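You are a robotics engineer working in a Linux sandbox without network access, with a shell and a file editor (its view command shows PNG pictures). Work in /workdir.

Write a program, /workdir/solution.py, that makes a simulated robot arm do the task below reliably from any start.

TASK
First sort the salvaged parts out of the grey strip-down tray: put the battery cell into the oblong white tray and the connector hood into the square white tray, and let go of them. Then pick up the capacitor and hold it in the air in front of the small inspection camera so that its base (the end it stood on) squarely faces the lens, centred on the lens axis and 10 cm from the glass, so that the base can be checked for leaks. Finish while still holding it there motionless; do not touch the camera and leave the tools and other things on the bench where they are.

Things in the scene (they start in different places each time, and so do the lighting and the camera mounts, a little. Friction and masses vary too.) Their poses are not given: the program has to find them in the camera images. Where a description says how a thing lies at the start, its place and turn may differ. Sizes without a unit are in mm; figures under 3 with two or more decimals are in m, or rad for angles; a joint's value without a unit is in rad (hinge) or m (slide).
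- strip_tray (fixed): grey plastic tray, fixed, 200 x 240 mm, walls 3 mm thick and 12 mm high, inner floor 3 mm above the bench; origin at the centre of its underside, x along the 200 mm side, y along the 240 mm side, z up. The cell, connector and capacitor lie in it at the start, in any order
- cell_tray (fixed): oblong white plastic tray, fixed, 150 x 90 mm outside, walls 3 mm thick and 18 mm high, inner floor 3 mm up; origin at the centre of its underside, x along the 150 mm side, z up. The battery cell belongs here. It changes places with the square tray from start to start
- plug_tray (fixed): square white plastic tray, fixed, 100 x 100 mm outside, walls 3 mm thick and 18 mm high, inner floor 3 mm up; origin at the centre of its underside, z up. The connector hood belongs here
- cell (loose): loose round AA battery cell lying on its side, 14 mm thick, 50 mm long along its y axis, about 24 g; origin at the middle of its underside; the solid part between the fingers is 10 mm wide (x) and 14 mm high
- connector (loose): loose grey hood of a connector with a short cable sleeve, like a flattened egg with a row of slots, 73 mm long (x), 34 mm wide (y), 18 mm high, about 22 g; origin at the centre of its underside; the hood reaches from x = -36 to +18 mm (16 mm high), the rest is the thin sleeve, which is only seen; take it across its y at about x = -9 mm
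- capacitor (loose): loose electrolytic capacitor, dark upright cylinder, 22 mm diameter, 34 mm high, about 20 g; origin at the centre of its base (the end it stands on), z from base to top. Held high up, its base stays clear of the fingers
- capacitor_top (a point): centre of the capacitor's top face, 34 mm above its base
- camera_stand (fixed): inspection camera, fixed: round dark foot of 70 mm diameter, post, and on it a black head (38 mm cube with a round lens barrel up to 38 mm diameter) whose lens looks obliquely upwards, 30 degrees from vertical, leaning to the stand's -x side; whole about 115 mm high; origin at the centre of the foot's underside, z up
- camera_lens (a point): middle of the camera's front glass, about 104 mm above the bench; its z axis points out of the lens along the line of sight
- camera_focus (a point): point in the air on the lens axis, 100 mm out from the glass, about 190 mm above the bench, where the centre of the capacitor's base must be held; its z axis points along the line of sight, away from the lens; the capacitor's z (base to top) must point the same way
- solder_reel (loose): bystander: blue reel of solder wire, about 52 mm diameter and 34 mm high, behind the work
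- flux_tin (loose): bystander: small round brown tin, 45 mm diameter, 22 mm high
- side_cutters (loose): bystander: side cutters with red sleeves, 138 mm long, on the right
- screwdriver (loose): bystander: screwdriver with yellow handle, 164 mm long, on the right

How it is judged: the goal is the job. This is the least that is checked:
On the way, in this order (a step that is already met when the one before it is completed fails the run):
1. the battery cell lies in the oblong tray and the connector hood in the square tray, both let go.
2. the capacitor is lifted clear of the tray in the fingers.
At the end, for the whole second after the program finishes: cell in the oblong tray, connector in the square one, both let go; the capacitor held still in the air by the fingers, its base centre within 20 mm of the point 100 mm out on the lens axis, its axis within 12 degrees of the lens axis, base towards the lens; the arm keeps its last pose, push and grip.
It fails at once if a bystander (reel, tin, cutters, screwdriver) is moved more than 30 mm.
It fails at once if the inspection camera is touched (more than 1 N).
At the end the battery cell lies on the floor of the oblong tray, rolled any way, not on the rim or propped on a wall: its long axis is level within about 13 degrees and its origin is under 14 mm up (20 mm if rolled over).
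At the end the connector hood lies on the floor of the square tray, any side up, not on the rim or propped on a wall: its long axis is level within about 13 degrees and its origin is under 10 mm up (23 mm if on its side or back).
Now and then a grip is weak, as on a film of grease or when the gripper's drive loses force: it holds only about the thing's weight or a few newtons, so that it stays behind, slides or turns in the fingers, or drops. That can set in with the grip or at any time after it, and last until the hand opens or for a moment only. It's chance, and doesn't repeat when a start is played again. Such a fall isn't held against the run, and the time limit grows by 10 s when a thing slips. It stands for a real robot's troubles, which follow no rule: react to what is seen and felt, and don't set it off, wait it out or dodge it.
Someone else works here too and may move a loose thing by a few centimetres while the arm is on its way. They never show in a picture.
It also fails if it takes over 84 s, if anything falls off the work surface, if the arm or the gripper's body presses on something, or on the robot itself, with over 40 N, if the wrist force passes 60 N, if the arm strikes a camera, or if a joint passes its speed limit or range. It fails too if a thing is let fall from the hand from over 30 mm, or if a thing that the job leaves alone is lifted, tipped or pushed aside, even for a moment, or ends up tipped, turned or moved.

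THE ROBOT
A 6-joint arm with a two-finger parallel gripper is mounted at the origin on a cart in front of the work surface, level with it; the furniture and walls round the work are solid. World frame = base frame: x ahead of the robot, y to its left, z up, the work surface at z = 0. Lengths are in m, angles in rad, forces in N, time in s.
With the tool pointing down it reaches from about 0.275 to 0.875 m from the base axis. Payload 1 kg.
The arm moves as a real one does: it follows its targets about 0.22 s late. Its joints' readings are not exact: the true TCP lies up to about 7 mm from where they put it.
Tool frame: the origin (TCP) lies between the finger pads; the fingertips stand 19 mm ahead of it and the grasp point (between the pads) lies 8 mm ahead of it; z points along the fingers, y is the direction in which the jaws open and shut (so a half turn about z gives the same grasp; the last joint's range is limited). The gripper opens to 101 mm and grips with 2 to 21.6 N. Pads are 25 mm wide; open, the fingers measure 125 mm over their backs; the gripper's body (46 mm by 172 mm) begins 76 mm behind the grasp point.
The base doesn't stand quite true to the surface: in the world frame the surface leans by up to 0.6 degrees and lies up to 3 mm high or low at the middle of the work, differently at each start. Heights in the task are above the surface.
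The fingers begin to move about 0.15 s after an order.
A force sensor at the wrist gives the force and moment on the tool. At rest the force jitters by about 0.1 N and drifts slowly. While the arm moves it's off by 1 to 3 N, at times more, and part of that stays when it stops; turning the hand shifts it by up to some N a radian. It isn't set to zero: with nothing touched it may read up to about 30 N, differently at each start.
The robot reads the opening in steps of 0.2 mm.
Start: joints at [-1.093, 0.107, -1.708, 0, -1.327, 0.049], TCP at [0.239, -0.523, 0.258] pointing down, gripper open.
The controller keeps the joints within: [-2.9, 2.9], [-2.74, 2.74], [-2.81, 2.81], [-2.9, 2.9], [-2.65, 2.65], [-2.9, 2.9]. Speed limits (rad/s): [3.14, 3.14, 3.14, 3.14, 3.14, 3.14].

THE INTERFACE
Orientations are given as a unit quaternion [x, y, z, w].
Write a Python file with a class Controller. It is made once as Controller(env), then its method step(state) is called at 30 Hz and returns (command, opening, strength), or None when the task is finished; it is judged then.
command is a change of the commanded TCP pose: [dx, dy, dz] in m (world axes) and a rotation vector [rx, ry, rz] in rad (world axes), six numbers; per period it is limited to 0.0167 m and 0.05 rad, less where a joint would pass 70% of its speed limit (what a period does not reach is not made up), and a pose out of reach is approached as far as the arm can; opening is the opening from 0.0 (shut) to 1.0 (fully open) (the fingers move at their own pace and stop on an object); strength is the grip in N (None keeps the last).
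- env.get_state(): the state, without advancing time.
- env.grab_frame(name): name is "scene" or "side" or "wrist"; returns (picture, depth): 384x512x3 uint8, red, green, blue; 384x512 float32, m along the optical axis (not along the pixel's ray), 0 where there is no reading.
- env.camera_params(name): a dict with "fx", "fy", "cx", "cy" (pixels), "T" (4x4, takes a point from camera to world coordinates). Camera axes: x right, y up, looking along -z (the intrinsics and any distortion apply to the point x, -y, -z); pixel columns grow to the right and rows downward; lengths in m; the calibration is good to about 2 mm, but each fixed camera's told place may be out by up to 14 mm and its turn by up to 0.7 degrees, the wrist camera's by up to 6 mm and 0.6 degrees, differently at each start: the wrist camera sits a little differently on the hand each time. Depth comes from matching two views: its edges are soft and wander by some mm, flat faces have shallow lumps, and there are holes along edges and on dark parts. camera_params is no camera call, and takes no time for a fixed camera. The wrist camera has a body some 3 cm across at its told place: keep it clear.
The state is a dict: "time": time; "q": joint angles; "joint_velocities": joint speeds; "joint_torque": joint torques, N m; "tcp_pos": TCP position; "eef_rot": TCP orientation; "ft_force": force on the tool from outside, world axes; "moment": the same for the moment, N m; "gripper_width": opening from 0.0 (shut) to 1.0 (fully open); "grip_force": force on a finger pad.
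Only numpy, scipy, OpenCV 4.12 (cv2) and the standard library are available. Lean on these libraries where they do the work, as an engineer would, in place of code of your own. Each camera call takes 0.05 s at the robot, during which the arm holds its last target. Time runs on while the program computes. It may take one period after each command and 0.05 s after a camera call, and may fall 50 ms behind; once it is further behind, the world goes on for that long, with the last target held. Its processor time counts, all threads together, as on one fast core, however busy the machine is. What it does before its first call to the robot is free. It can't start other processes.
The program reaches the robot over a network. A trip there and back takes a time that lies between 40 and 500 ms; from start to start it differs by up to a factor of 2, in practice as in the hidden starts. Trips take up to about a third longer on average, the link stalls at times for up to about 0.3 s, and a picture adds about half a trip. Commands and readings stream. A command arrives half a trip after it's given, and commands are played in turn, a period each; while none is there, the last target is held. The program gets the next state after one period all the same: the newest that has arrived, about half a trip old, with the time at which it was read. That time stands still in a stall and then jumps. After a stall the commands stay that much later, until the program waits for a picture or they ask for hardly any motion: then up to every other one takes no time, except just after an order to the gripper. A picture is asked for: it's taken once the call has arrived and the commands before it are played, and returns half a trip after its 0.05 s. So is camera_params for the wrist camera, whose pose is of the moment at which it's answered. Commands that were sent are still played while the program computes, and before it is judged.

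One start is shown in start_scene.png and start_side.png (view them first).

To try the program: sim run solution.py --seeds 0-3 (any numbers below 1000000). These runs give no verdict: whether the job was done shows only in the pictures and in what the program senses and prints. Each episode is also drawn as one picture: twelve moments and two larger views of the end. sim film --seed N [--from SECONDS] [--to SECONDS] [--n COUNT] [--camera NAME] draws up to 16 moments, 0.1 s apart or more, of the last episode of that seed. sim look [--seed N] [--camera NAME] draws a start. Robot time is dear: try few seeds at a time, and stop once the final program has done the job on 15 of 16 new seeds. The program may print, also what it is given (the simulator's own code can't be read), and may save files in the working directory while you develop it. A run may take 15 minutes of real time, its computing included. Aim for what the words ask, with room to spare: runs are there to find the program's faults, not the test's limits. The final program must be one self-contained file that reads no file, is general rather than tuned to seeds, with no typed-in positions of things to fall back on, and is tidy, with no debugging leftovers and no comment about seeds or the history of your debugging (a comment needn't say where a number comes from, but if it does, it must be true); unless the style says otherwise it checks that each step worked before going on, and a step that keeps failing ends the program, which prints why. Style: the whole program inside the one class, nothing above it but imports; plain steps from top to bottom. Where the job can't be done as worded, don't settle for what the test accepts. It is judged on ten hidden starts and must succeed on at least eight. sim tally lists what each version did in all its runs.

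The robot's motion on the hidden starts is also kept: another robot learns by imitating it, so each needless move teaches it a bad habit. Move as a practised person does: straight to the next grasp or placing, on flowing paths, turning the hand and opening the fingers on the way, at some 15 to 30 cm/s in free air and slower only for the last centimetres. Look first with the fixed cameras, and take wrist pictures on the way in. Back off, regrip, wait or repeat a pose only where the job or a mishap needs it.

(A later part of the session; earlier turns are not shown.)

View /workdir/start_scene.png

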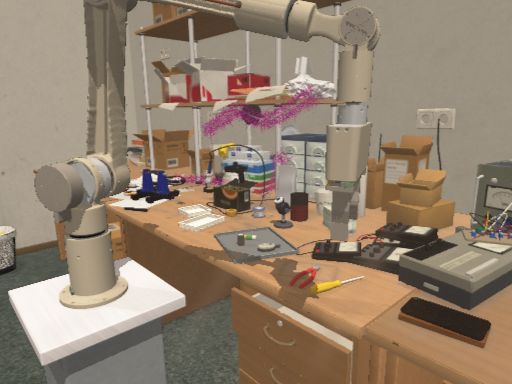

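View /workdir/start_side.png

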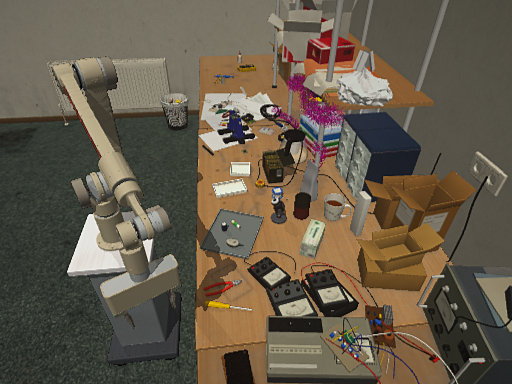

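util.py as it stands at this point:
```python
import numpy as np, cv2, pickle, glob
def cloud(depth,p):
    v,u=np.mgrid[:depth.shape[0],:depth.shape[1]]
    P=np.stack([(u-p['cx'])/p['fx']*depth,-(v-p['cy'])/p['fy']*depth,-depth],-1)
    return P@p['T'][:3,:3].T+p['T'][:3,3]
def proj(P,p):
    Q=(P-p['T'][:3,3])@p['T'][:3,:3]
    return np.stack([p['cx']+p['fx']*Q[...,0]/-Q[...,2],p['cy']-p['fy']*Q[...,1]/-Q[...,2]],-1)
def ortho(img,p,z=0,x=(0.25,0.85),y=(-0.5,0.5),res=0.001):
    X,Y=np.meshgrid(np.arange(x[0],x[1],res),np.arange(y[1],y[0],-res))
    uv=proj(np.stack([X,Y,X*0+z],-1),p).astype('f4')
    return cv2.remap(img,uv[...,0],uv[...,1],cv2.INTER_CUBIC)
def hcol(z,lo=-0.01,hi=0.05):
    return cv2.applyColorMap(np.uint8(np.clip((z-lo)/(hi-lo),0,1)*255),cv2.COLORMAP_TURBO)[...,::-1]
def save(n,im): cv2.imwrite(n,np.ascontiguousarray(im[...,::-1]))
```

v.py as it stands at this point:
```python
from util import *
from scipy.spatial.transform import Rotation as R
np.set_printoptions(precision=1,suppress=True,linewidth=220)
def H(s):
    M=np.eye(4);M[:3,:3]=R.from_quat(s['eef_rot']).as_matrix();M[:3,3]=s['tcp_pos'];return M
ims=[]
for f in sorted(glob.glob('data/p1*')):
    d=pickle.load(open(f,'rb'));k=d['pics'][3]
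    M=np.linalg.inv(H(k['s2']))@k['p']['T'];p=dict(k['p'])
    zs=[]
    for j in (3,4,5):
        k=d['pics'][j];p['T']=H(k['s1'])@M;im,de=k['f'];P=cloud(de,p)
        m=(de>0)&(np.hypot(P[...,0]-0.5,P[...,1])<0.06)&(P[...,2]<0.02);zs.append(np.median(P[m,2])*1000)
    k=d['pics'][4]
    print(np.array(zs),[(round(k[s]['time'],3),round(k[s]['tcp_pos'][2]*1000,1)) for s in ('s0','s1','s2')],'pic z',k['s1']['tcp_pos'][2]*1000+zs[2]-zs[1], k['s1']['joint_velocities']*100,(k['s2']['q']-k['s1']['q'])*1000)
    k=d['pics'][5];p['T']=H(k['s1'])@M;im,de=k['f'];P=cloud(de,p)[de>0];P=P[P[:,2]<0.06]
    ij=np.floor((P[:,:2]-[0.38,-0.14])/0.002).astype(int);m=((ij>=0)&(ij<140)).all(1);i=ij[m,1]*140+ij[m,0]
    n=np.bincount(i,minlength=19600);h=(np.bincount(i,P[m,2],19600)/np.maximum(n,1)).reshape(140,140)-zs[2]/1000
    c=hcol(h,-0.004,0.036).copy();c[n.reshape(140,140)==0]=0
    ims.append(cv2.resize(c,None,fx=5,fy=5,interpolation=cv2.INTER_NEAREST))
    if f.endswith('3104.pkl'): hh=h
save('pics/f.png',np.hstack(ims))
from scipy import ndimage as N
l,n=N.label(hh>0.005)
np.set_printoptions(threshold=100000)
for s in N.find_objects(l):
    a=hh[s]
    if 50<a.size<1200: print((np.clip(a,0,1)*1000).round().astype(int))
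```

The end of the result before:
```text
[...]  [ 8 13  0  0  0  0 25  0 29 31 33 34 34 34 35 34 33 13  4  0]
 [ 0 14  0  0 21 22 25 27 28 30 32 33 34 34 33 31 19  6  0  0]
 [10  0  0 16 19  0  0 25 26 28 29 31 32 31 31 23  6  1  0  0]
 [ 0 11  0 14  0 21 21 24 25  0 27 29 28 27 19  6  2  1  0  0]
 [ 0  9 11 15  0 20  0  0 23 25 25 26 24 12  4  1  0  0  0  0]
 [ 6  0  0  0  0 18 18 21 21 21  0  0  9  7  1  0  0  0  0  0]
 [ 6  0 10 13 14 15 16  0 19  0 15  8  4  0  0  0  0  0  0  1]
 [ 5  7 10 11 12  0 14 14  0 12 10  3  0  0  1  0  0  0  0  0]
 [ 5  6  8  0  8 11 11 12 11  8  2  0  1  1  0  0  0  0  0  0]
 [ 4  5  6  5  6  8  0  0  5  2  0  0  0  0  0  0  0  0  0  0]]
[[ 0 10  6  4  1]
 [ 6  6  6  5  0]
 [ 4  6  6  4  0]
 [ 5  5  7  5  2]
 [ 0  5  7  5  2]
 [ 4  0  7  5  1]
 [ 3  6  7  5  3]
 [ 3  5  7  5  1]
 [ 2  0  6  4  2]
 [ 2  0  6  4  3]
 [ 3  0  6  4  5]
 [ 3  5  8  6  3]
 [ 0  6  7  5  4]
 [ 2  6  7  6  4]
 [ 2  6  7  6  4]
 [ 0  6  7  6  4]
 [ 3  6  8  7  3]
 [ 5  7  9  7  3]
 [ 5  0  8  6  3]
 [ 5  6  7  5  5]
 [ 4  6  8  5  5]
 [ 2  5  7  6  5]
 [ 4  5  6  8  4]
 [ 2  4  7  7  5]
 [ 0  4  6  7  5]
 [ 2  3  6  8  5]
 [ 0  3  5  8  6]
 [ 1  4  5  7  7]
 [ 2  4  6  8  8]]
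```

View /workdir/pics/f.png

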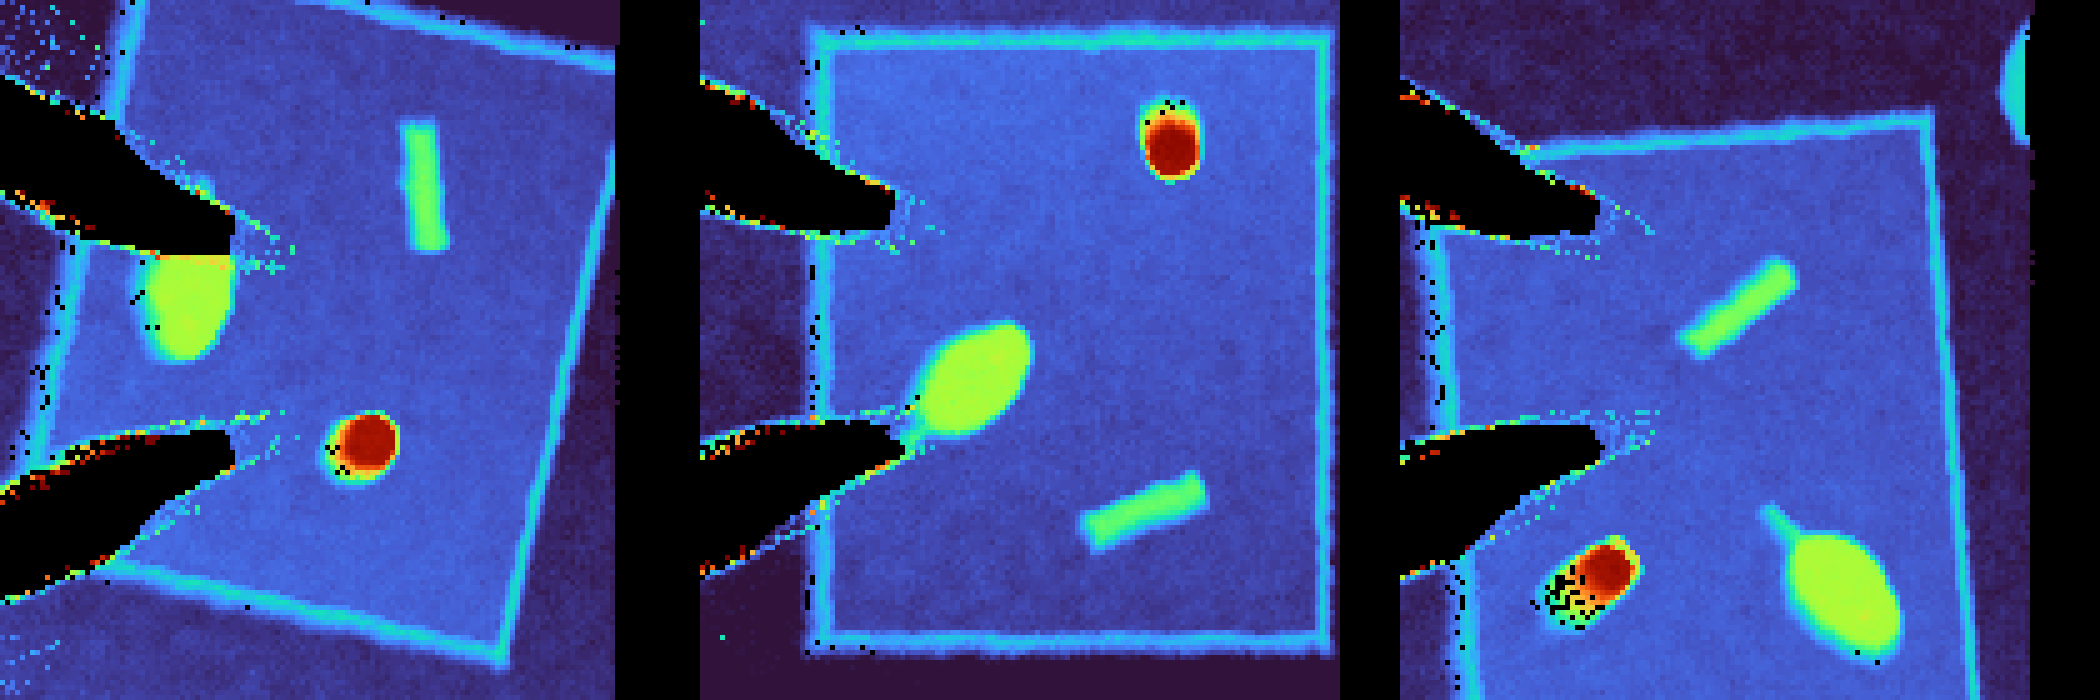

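```bash
cd /workdir; cat > solution.py <<'E'
import itertools

import cv2
import numpy as np
from scipy.interpolate import BPoly
from scipy.optimize import least_squares
from scipy.spatial.transform import Rotation


class Controller:
    """Sorts the cell and the connector into their trays, then shows the capacitor to the lens.

    A hand pose is six numbers: the TCP's x, y, z, the yaw of the tool's x axis, and the lean
    away from straight down as a horizontal rotation vector. A spot is a thing's x, y, the height
    of the floor under it, and the yaw of its long axis. Units are m, rad, N and s.
    """

    # The robot.
    PERIOD = 1 / 30
    START = (0.2393, -0.5228, 0.2575, -1.142, 0.0, 0.0)  # the arm's target at the start
    REACH = (0.275, 0.875)
    STROKE = 0.101
    TIP = 0.019          # fingertips ahead of the TCP
    PAD = 0.0125         # half the width of a pad
    MAX_YAW = 2.5        # hand's yaw either side of the arm's heading, within the last joint's range

    # The way it is moved.
    SPEED = 0.27
    TURN_SPEED = 1.2
    HOVER = 0.075        # TCP height of the last look before going down
    GRIP = 14.0
    TOUCH = 7.0          # rise in wrist force that counts as contact
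    TRIES = 4

    # The things: outline, half length, half width and height as the depth camera sees them.
    SHAPES = {
        "strip_tray": ("rim", 0.100, 0.120, 0.009),
        "cell_tray": ("rim", 0.075, 0.045, 0.015),
        "plug_tray": ("rim", 0.050, 0.050, 0.015),
        "cell": ("box", 0.025, 0.007, 0.014),
        "connector": ("egg", 0.027, 0.017, 0.017),
        "capacitor": ("disc", 0.011, 0.011, 0.034),
        "fallen capacitor": ("box", 0.017, 0.011, 0.022),
    }
    TRAY_FLOOR = 0.003
    LENS_HEIGHT = 0.104
    LENS_LEAN = np.radians(30)
    LENS_OVERHANG = 0.023  # lens centre beside the centre of the stand's foot
    FOCUS = 0.100
    CELL_SIZE = 0.002      # of the height maps

    def __init__(self, env):
        self.env = env
        self.state = None
        self.pose = np.array(self.START)  # commanded so far
        self.opening = self.STROKE
        self.spots = {}
        self.picture_time = np.inf        # shortest wait for a wrist picture
        self.steps = self.job()

    def step(self, state):
        self.state = state
        try:
            pose = next(self.steps)
        except StopIteration:
            return None
        except RuntimeError as reason:
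            print(f"Stopped at {state['time']:.1f} s: {reason}")
            return None
        turn = (self.rotation(pose) * self.rotation(self.pose).inv()).as_rotvec()
        command = np.r_[pose[:3] - self.pose[:3], turn]
        self.pose = pose
        return command, self.opening / self.STROKE, self.GRIP

    # ------------------------------------------------------------------ the job

    def job(self):
        self.calibrate_wrist_camera()
        self.survey_bench()
        yield from self.approach_strip_tray()
        yield from self.sort("cell", "cell_tray")
        yield from self.sort("connector", "plug_tray")
        yield from self.inspect_capacitor()

    #JOB

    # ------------------------------------------------------------------ the fixed camera

    def survey_bench(self):
        """Find the trays, the parts and the inspection camera roughly, in the side camera."""
        colour, depth = self.env.grab_frame("side")
        camera = self.env.camera_params("side")
        points = self.unproject(depth, camera)
        radius = np.hypot(points[..., 0], points[..., 1])
        in_reach = (depth > 0) & (radius > self.REACH[0]) & (radius < self.REACH[1])
        bench = in_reach & (abs(points[..., 2]) < 0.04)
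        plane = self.fit_floor(points[bench], (0.02, 0.01, 0.006))
        points[..., 2] -= points[..., :2] @ plane[:2] + plane[2]
        self.obstacles = points[in_reach & (points[..., 2] > 0.05) & (points[..., 2] < 0.2)]

        # Describe each pixel against the wood, so that the lighting drops out.
        colour = colour.astype(np.float32) + 1
        wood = np.median(colour[bench], axis=0)
        red, green, blue = cv2.split(colour)
        bright = (red + green + blue) / wood.sum()
        warm = np.log(red / blue) / np.log(wood[0] / wood[2])
        height = np.where(depth > 0, points[..., 2], np.nan).astype(np.float32)

        def from_above(image, xy, level):
            """The image's values at the places xy, taken to lie at this level over the bench."""
            xyz = np.dstack([xy, xy @ plane[:2] + plane[2] + level])
            return cv2.remap(image, self.project(xyz, camera), None, cv2.INTER_LINEAR)

        # Trays: flat, colourless rectangles with wood round them.
        cell = 0.005
        xy = self.grid((0.55, 0.0), (0.3, 0.75), cell)
        plain = np.clip((0.75 - warm) / 0.25, 0, 1) * (bright > 0.5) * (abs(height) < 0.025)
        plain = cv2.morphologyEx(plain.astype(np.float32), cv2.MORPH_CLOSE, np.ones((2, 2)))
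        plain = np.minimum(from_above(plain, xy, 0.0), from_above(plain, xy, 0.015))
        allowed = np.linalg.norm(xy, axis=2) < self.REACH[1] - 0.1
        for tray in ("strip_tray", "cell_tray", "plug_tray"):
            self.spots[tray], score = self.find_rectangle(plain, xy, allowed, tray)
            if score < 0.5:
                raise RuntimeError(f"the side camera does not show the {tray}")
            plain[self.outline_distance(tray, self.spots[tray], xy) < 0.003] = 0

        # Parts: the cell is green, the hood beige, the capacitor dark under a bright top.
        tray = self.spots["strip_tray"]
        near = self.grid(tray[:2], (0.16, 0.16), self.CELL_SIZE)
        free = self.outline_distance("strip_tray", tray, near) < -0.012
        shade, tint = from_above(bright, near, 0.012), from_above(warm, near, 0.015)
        cues = {
            "cell": (from_above(green / np.maximum(red, blue), near, 0.012), 2, shade),
            "capacitor": (from_above(bright, near, 0.037) - from_above(bright, near, 0.018), 2, shade),
            "connector": (np.minimum(tint - np.median(tint[free]), 0.3) * shade, 4, tint),
        }
        for part, (cue, blur, body) in cues.items():
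            cue = cv2.GaussianBlur(np.where(free, cue - np.median(cue[free]), 0), (0, 0), blur)
            centre = near.reshape(-1, 2)[cue.argmax()]
            distance = np.linalg.norm(near - centre, axis=2)
            excess = np.clip(body - np.median(body[free]), 0, None) * free * (distance < 0.032)
            moments = cv2.moments(excess ** 2)
            yaw = 0.5 * np.arctan2(2 * moments["mu11"], moments["mu20"] - moments["mu02"])
            self.spots[part] = np.r_[centre, self.TRAY_FLOOR, yaw]
            free &= distance > 0.032

        # Inspection camera: a dark round foot, a dark head above it, a white ring beside that.
        dark = np.clip((0.8 - bright) / 0.25, 0, 1).astype(np.float32)
        raised = ((height > 0.05) | np.isnan(height)) * dark
        foot = self.disc_mean(from_above(dark, xy, 0.005), 0.032 / cell)
        around = self.disc_mean(from_above(dark, xy, 0.005), 0.055 / cell)
        head = self.disc_mean(from_above(raised, xy, 0.07), 0.017 / cell)
        white = np.clip(bright, 0, 1.2) * (warm < 0.6) * ~(height < 0.06)
        ring = self.disc_mean(from_above(white.astype(np.float32), xy, self.LENS_HEIGHT), 0.017 / cell)
        size = 2 * round(self.LENS_OVERHANG / cell) + 1
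        score = (foot - around) * head * cv2.dilate(ring, np.ones((size, size)))
        foot_xy = xy.reshape(-1, 2)[score.argmax()]
        self.dbg = np.sort(score[np.linalg.norm(xy - foot_xy, axis=2) > 0.05])[-1], score.max()
        if score.max() < 0.03:
            raise RuntimeError("the side camera does not show the inspection camera")
        near = self.grid(foot_xy, (0.045, 0.045), self.CELL_SIZE)
        weight = from_above(white.astype(np.float32), near, self.LENS_HEIGHT) ** 2
        lens_xy = np.average(near.reshape(-1, 2), axis=0, weights=weight.ravel())
        self.lens = np.r_[lens_xy, self.LENS_HEIGHT]
        self.sight = self.line_of_sight(lens_xy - foot_xy)

    def find_rectangle(self, mask, xy, allowed, tray):
        """The spot where the mask best fills the tray's outline and leaves a band round it empty."""
        cell = xy[0, 1, 0] - xy[0, 0, 0]
        _, half_x, half_y, _ = self.SHAPES[tray]
        patch = self.grid((0, 0), [np.hypot(half_x, half_y) + 0.015] * 2, cell)
        best, spot = -np.inf, None
        for yaw in np.arange(0, np.pi / (2 if half_x == half_y else 1), np.radians(6)):
            distance = self.outline_distance(tray, (0, 0, 0, yaw), patch)
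            inside, band = distance < 0, (distance >= 0) & (distance < 0.015)
            score = cv2.filter2D(mask, -1, inside / inside.sum() - band / band.sum()) * allowed
            if score.max() > best:
                best = score.max()
                spot = np.r_[xy.reshape(-1, 2)[score.argmax()], self.TRAY_FLOOR, yaw]
        return spot, best

    def line_of_sight(self, heading):
        """The lens axis that leans towards this horizontal direction."""
        return np.r_[np.sin(self.LENS_LEAN) * heading / np.linalg.norm(heading), np.cos(self.LENS_LEAN)]

    # ------------------------------------------------------------------ the wrist camera

    def calibrate_wrist_camera(self):
        """Find where the camera really sits on the hand, from its picture of the open fingers."""
        self.camera = dict(self.env.camera_params("wrist"))
        state = self.env.get_state()
        hand = np.eye(4)
        hand[:3, :3], hand[:3, 3] = Rotation.from_quat(state["eef_rot"]).as_matrix(), state["tcp_pos"]
        self.camera["T"] = np.linalg.inv(hand) @ self.camera["T"]
        _, depth = self.env.grab_frame("wrist")
        self.picture_time = self.env.get_state()["time"] - state["time"]
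        points = self.unproject(depth, self.camera)[depth > 0]
        half_gap = state["gripper_width"] * self.STROKE / 2
        points = points[(points[:, 2] > -0.045) & (points[:, 2] < 0.012)
                        & (abs(points[:, 1]) < half_gap + 0.035)]
        if len(points) < 1000:
            raise RuntimeError("the wrist camera does not show the fingers")

        # The fingers' flanks give the error in x, the stepped profile of their inner faces y and z.
        counts, edges = np.histogram(points[:, 0], np.arange(0, 0.025, 0.0005))
        flank = np.median(points[abs(points[:, 0] - edges[counts.argmax()]) < 0.0015, 0])
        inner = points[(points[:, 0] < flank - 0.004) & (points[:, 0] > flank - 0.016)][::3]
        profile = np.array([[-55, -31, -14, -9.5, -7, 15], [4.1, 6.6, 2.9, 2.7, 0.1, 0.1]]) / 1000
        fit = least_squares(
            lambda e: abs(inner[:, 1] - e[0]) - half_gap - np.interp(inner[:, 2] - e[1], *profile),
            np.zeros(2), loss="soft_l1", f_scale=0.0005, x_scale=0.001)
        self.camera["T"][:3, 3] -= (flank - self.PAD, *fit.x)

    def look(self):
        """A wrist picture: its colours, world points, sound pixels and the hand's pose for it."""
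        for _ in range(3):
            before = self.env.get_state()
            colour, depth = self.env.grab_frame("wrist")
            self.state = after = self.env.get_state()
            # It is taken midway between the two readings, unless the link has stalled.
            wait = after["time"] - before["time"]
            self.picture_time = min(self.picture_time, wait)
            if (wait < self.picture_time + 0.08
                    or np.linalg.norm(after["tcp_pos"] - before["tcp_pos"]) < 0.003):
                break
        hand = np.eye(4)
        hand[:3, :3] = Rotation.from_quat([before["eef_rot"], after["eef_rot"]]).mean().as_matrix()
        hand[:3, 3] = (before["tcp_pos"] + after["tcp_pos"]) / 2
        camera = dict(self.camera, T=hand @ self.camera["T"])

        # Leave out the false slopes that soft depth edges hang behind things.
        window = np.ones((3, 3), np.uint8)
        spread = cv2.dilate(depth, window) - cv2.erode(np.where(depth > 0, depth, 9), window)
        sound = (depth > 0) & (spread < 8 * depth / camera["fx"])
        return {"colour": colour, "points": self.unproject(depth, camera), "sound": sound,
                "hand": hand, "camera": camera}

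    def height_map(self, view, centre, half):
        """The view from above round a centre: places, heights over the floor, seen cells, floor."""
        xy = self.grid(centre, (half, half), self.CELL_SIZE)
        size = len(xy)
        points = view["points"][view["sound"]]
        points = points[(points[:, 2] > -0.03) & (points[:, 2] < min(0.05, view["hand"][2, 3] - 0.028))]
        column, row = np.rint((points[:, :2] - xy[0, 0]) / self.CELL_SIZE).astype(int).T
        inside = (column >= 0) & (column < size) & (row >= 0) & (row < size)
        index = (row * size + column)[inside]
        count = np.bincount(index, minlength=size * size).reshape(size, size)
        level = np.bincount(index, points[inside, 2], size * size).reshape(size, size) / np.maximum(count, 1)
        seen = count > 0
        if seen.sum() < 100:
            raise RuntimeError("the wrist camera does not show the bench")
        plane = self.fit_floor(np.c_[xy[seen], level[seen]], (0.006, 0.004, 0.003))
        floor = xy @ plane[:2] + plane[2]
        return {"xy": xy, "height": (level - floor) * seen, "seen": seen, "floor": floor}

    def find_shape(self, area, name, yaws=None):
        """Fit a thing's shape to a height map: its spot, and a misfit from 0 (exact) to 1 (absent)."""
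        outline, half_x, half_y, top = self.SHAPES[name]
        if yaws is None:
            span = {"disc": 1, "egg": 360}.get(outline, 180)
            yaws = np.radians(np.arange(0, span, 15))
        seen = area["seen"].astype(np.float32)
        height = np.clip(area["height"], -0.004, 1.5 * top).astype(np.float32)
        patch = self.grid((0, 0), [np.hypot(half_x, half_y) + 0.015] * 2, self.CELL_SIZE)

        def correlate(image, kernel):
            return cv2.filter2D(image, -1, kernel.astype(np.float32), borderType=cv2.BORDER_CONSTANT)

        # Search the whole map; what is hidden counts partly against a spot.
        hidden = 0.6
        best, spot = np.inf, None
        for yaw in yaws:
            relief, support = self.relief(name, (0, 0, 0, yaw), patch)
            misfit = hidden + (correlate(height ** 2, support) - 2 * correlate(height, relief)
                               + (1 - hidden) * correlate(seen, relief ** 2)) / np.sum(relief ** 2)
            if misfit.min() < best:
                best = misfit.min()
                spot = np.r_[area["xy"].reshape(-1, 2)[misfit.argmin()], 0, yaw]

        # Refine it, and take the floor's height from just round (for a tray, within) the outline.
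        used = area["seen"] & self.relief(name, spot, area["xy"])[1]
        if used.sum() < 30:
            return spot, 1.0
        xy, heights = area["xy"][used], height[used]
        fit = least_squares(
            lambda e: np.r_[self.relief(name, spot + e * (1, 1, 0, 1), xy)[0] + e[2] - heights, e[3] * 0.001],
            np.zeros(4), x_scale=(1, 1, 1, 30), loss="soft_l1", f_scale=0.002, max_nfev=8)
        spot += fit.x
        distance = self.outline_distance(name, spot, area["xy"])
        beside = distance < -0.008 if outline == "rim" else (distance > 0.006) & (distance < 0.016)
        beside &= area["seen"] & (area["height"] < 0.006)
        if not beside.any():
            return spot, 1.0
        spot[2] = np.median(area["height"][beside]) + area["floor"][distance < 0].mean()
        return spot, best

    def outline_distance(self, name, spot, xy):
        """How far the places xy lie outside the outline of a thing at this spot."""
        outline, half_x, half_y, _ = self.SHAPES[name]
        x, y = self.in_frame(spot, xy)
        if outline in ("egg", "disc"):
            return (np.hypot(x / half_x, y / half_y) - 1) * half_y
        return np.maximum(abs(x) - half_x, abs(y) - half_y)

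    def relief(self, name, spot, xy):
        """The heights a thing at this spot shows at the places xy, and which of them bear on it."""
        outline, half_x, _, top = self.SHAPES[name]
        distance = self.outline_distance(name, spot, xy)
        if outline == "rim":
            distance = abs(distance + 0.0015) - 0.003
        relief = top * np.clip(0.5 - distance / 0.005, 0, 1)
        if outline == "egg":
            x, y = self.in_frame(spot, xy)
            sleeve = np.maximum(abs(x - half_x - 0.007) - 0.011, abs(y) - 0.004)
            relief = np.maximum(relief, 0.011 * np.clip(0.5 - sleeve / 0.005, 0, 1))
        return relief, (distance < 0.007) | (relief > 0)

    # ------------------------------------------------------------------ geometry

    @staticmethod
    def rotation(pose):
        return Rotation.from_rotvec([pose[4], pose[5], 0]) * Rotation.from_euler("xz", [np.pi, pose[3]])

    @staticmethod
    def in_frame(spot, xy):
        x, y = xy[..., 0] - spot[0], xy[..., 1] - spot[1]
        cos, sin = np.cos(spot[3]), np.sin(spot[3])
        return cos * x + sin * y, cos * y - sin * x

    @staticmethod
    def grid(centre, half, cell):
        xs, ys = (c + cell * np.arange(-round(h / cell), round(h / cell) + 1) for c, h in zip(centre, half))
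        return np.dstack(np.meshgrid(xs, ys))

    @staticmethod
    def disc_mean(image, radius):
        disc = cv2.getStructuringElement(cv2.MORPH_ELLIPSE, (2 * round(radius) + 1,) * 2)
        return cv2.filter2D(image, -1, disc / disc.sum())

    @staticmethod
    def fit_floor(points, tolerances):
        """The plane z = a x + b y + c that most of the points lie in."""
        points = points[::5]
        terms = np.c_[points[:, :2], np.ones(len(points))]
        plane = np.array([0, 0, np.percentile(points[:, 2], 40)])
        for tolerance in tolerances:
            close = abs(terms @ plane - points[:, 2]) < tolerance
            plane = np.linalg.lstsq(terms[close], points[close, 2], rcond=None)[0]
        return plane

    @staticmethod
    def unproject(depth, camera):
        rows, columns = (np.arange(n, dtype=np.float32) for n in depth.shape)
        x = depth * (columns - np.float32(camera["cx"])) / np.float32(camera["fx"])
        y = depth * (np.float32(camera["cy"]) - rows[:, None]) / np.float32(camera["fy"])
        return cv2.transform(cv2.merge([x, y, -depth]), camera["T"][:3])

    @staticmethod
    def project(points, camera):
        local = (points - camera["T"][:3, 3]) @ camera["T"][:3, :3]
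        return np.stack([camera["cx"] - camera["fx"] * local[..., 0] / local[..., 2],
                         camera["cy"] + camera["fy"] * local[..., 1] / local[..., 2]], -1).astype(np.float32)
E
cat > off.py <<'E'
from util import *
import time, sys
from solution import Controller
cv2.setNumThreads(1)
np.set_printoptions(precision=3,suppress=True,linewidth=200)
class Env:
    def __init__(s,pics): s.pics=pics; s.k=[k for k in pics if k['cam']=='wrist'][0]; s.side=[k for k in pics if k['cam']=='side'][0]; s.first=s.k; s.after=False
    def use(s,k): s.k=k; s.after=False
    def get_state(s): return s.k['s1'] if s.after or 's0' not in s.k else s.k['s0']
    def grab_frame(s,c):
        if c=='side': return s.side['f']
        s.after=True; return s.k['f']
    def camera_params(s,c): return (s.side if c=='side' else s.first)['p']
def load(f):
    d=pickle.load(open(f,'rb')); e=Env(d['pics']); c=Controller(e); c.calibrate_wrist_camera(); c.picture_time=9; return d,e,c
def draw(o,c,name,spot,xy,col=(255,0,0)):
    m=(c.outline_distance(name,spot,xy)<0).astype('u1')
    cv2.drawContours(o,cv2.findContours(m,cv2.RETR_LIST,cv2.CHAIN_APPROX_NONE)[0],-1,col,1)
if __name__=='__main__':
    A=[]
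    for f in sorted(glob.glob(sys.argv[1])):
        d,e,c=load(f)
        fr=c.find_rectangle;sc=[]
        def w(*a):
            r=fr(*a);sc.append(round(float(r[1]),2));return r
        c.find_rectangle=w
        t=time.process_time();c.survey_bench();t=time.process_time()-t
        print(f,'%.3f'%t,sc,c.camera['T'][:3,3]*1000,np.array(getattr(c,'dbg',0)),c.lens[:2],round(np.degrees(np.arctan2(-c.sight[1],-c.sight[0]))),[int(1000*np.linalg.norm(c.spots[p][:2]-c.lens[:2])) for p in('cell','connector','capacitor')])
        (im,de),p=e.side['f'],e.side['p'];P=cloud(de,p);z=np.median(P[(de>0)&(np.hypot(P[...,0]-.5,P[...,1]-.1)<.15),2])
        xy=c.grid((0.56,0.2),(0.24,0.45),0.0015)
        o=cv2.remap(im,c.project(np.dstack([xy,xy[...,0]*0+z+0.01]),p),None,cv2.INTER_CUBIC)
        for n,s in c.spots.items(): draw(o,c,n,s,xy,(255,0,0) if n!='plug_tray' else (0,0,255))
        L=c.lens+[0,0,z];T=p['T'][:3,3];L=T+(L-T)*(z+0.01-T[2])/(L[2]-T[2]);draw(o,c,'capacitor',np.r_[L,0],xy,(0,255,0))
        A.append(o[::-1])
    while len(A)%6: A.append(A[0]*0)
    save('pics/f.png',np.vstack([np.hstack(A[i:i+6]) for i in range(0,len(A),6)]))
E
python3 off.py 'data/p*'
```

View /workdir/pics/f.png

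```text
data/p0_2aa26941.pkl 0.178 [0.85, 0.69, 0.84] [  82.077    5.774 -123.505] [0.193 0.398] [ 0.685 -0.043] -6 [197, 285, 284]
data/p0_2cefd0ba.pkl 0.197 [0.84, 0.78, 0.83] [  83.746   -2.254 -125.749] [0.18  0.351] [0.687 0.05 ] -20 [246, 155, 146]
data/p0_4998a07a.pkl 0.173 [0.83, 0.69, 0.86] [  83.437   -1.327 -123.429] [0.171 0.423] [0.697 0.102] -21 [165, 178, 247]
data/p0_547a2a3d.pkl 0.177 [0.84, 0.79, 0.82] [  79.376    1.658 -122.877] [0.204 0.345] [ 0.666 -0.057] 19 [178, 231, 152]
data/p0_60a0266f.pkl 0.170 [0.86, 0.73, 0.69] [  83.021    0.456 -134.607] [0.189 0.425] [ 0.687 -0.055] -17 [185, 153, 123]
data/p0_71d3c7c2.pkl 0.169 [0.85, 0.79, 0.84] [  85.91    -1.003 -126.693] [0.244 0.397] [0.658 0.112] -21 [184, 116, 180]
data/p0_71d90721.pkl 0.169 [0.9, 0.79, 0.83] [  87.35     4.17  -131.852] [0.262 0.299] [ 0.678 -0.062] 6 [168, 183, 225]
data/p0_81956946.pkl 0.169 [0.87, 0.85, 0.83] [  82.831    0.201 -125.369] [0.188 0.411] [0.679 0.004] 2 [145, 196, 227]
data/p0_a85274ef.pkl 0.169 [0.87, 0.83, 0.82] [  83.735    2.207 -126.752] [0.161 0.427] [0.669 0.053] 7 [159, 186, 237]
data/p0_dd93cba8.pkl 0.169 [0.84, 0.78, 0.85] [  84.849    2.792 -126.948] [0.205 0.419] [ 0.695 -0.057] -10 [159, 204, 216]
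data/p1_1799214268337.pkl 0.169 [0.86, 0.67, 0.84] [  79.519   -0.91  -131.525] [0.186 0.439] [0.653 0.12 ] -30 [202, 240, 152]
data/p1_1799214281398.pkl 0.169 [0.81, 0.67, 0.67] [  88.492   -0.82  -131.221] [0.246 0.305] [0.694 0.113] -81 [131, 211, 213]
data/p1_1799214293104.pkl 0.175 [0.82, 0.77, 0.83] [  88.242   -0.132 -129.548] [0.185 0.269] [ 0.655 -0.09 ] -37 [147, 218, 254]
```

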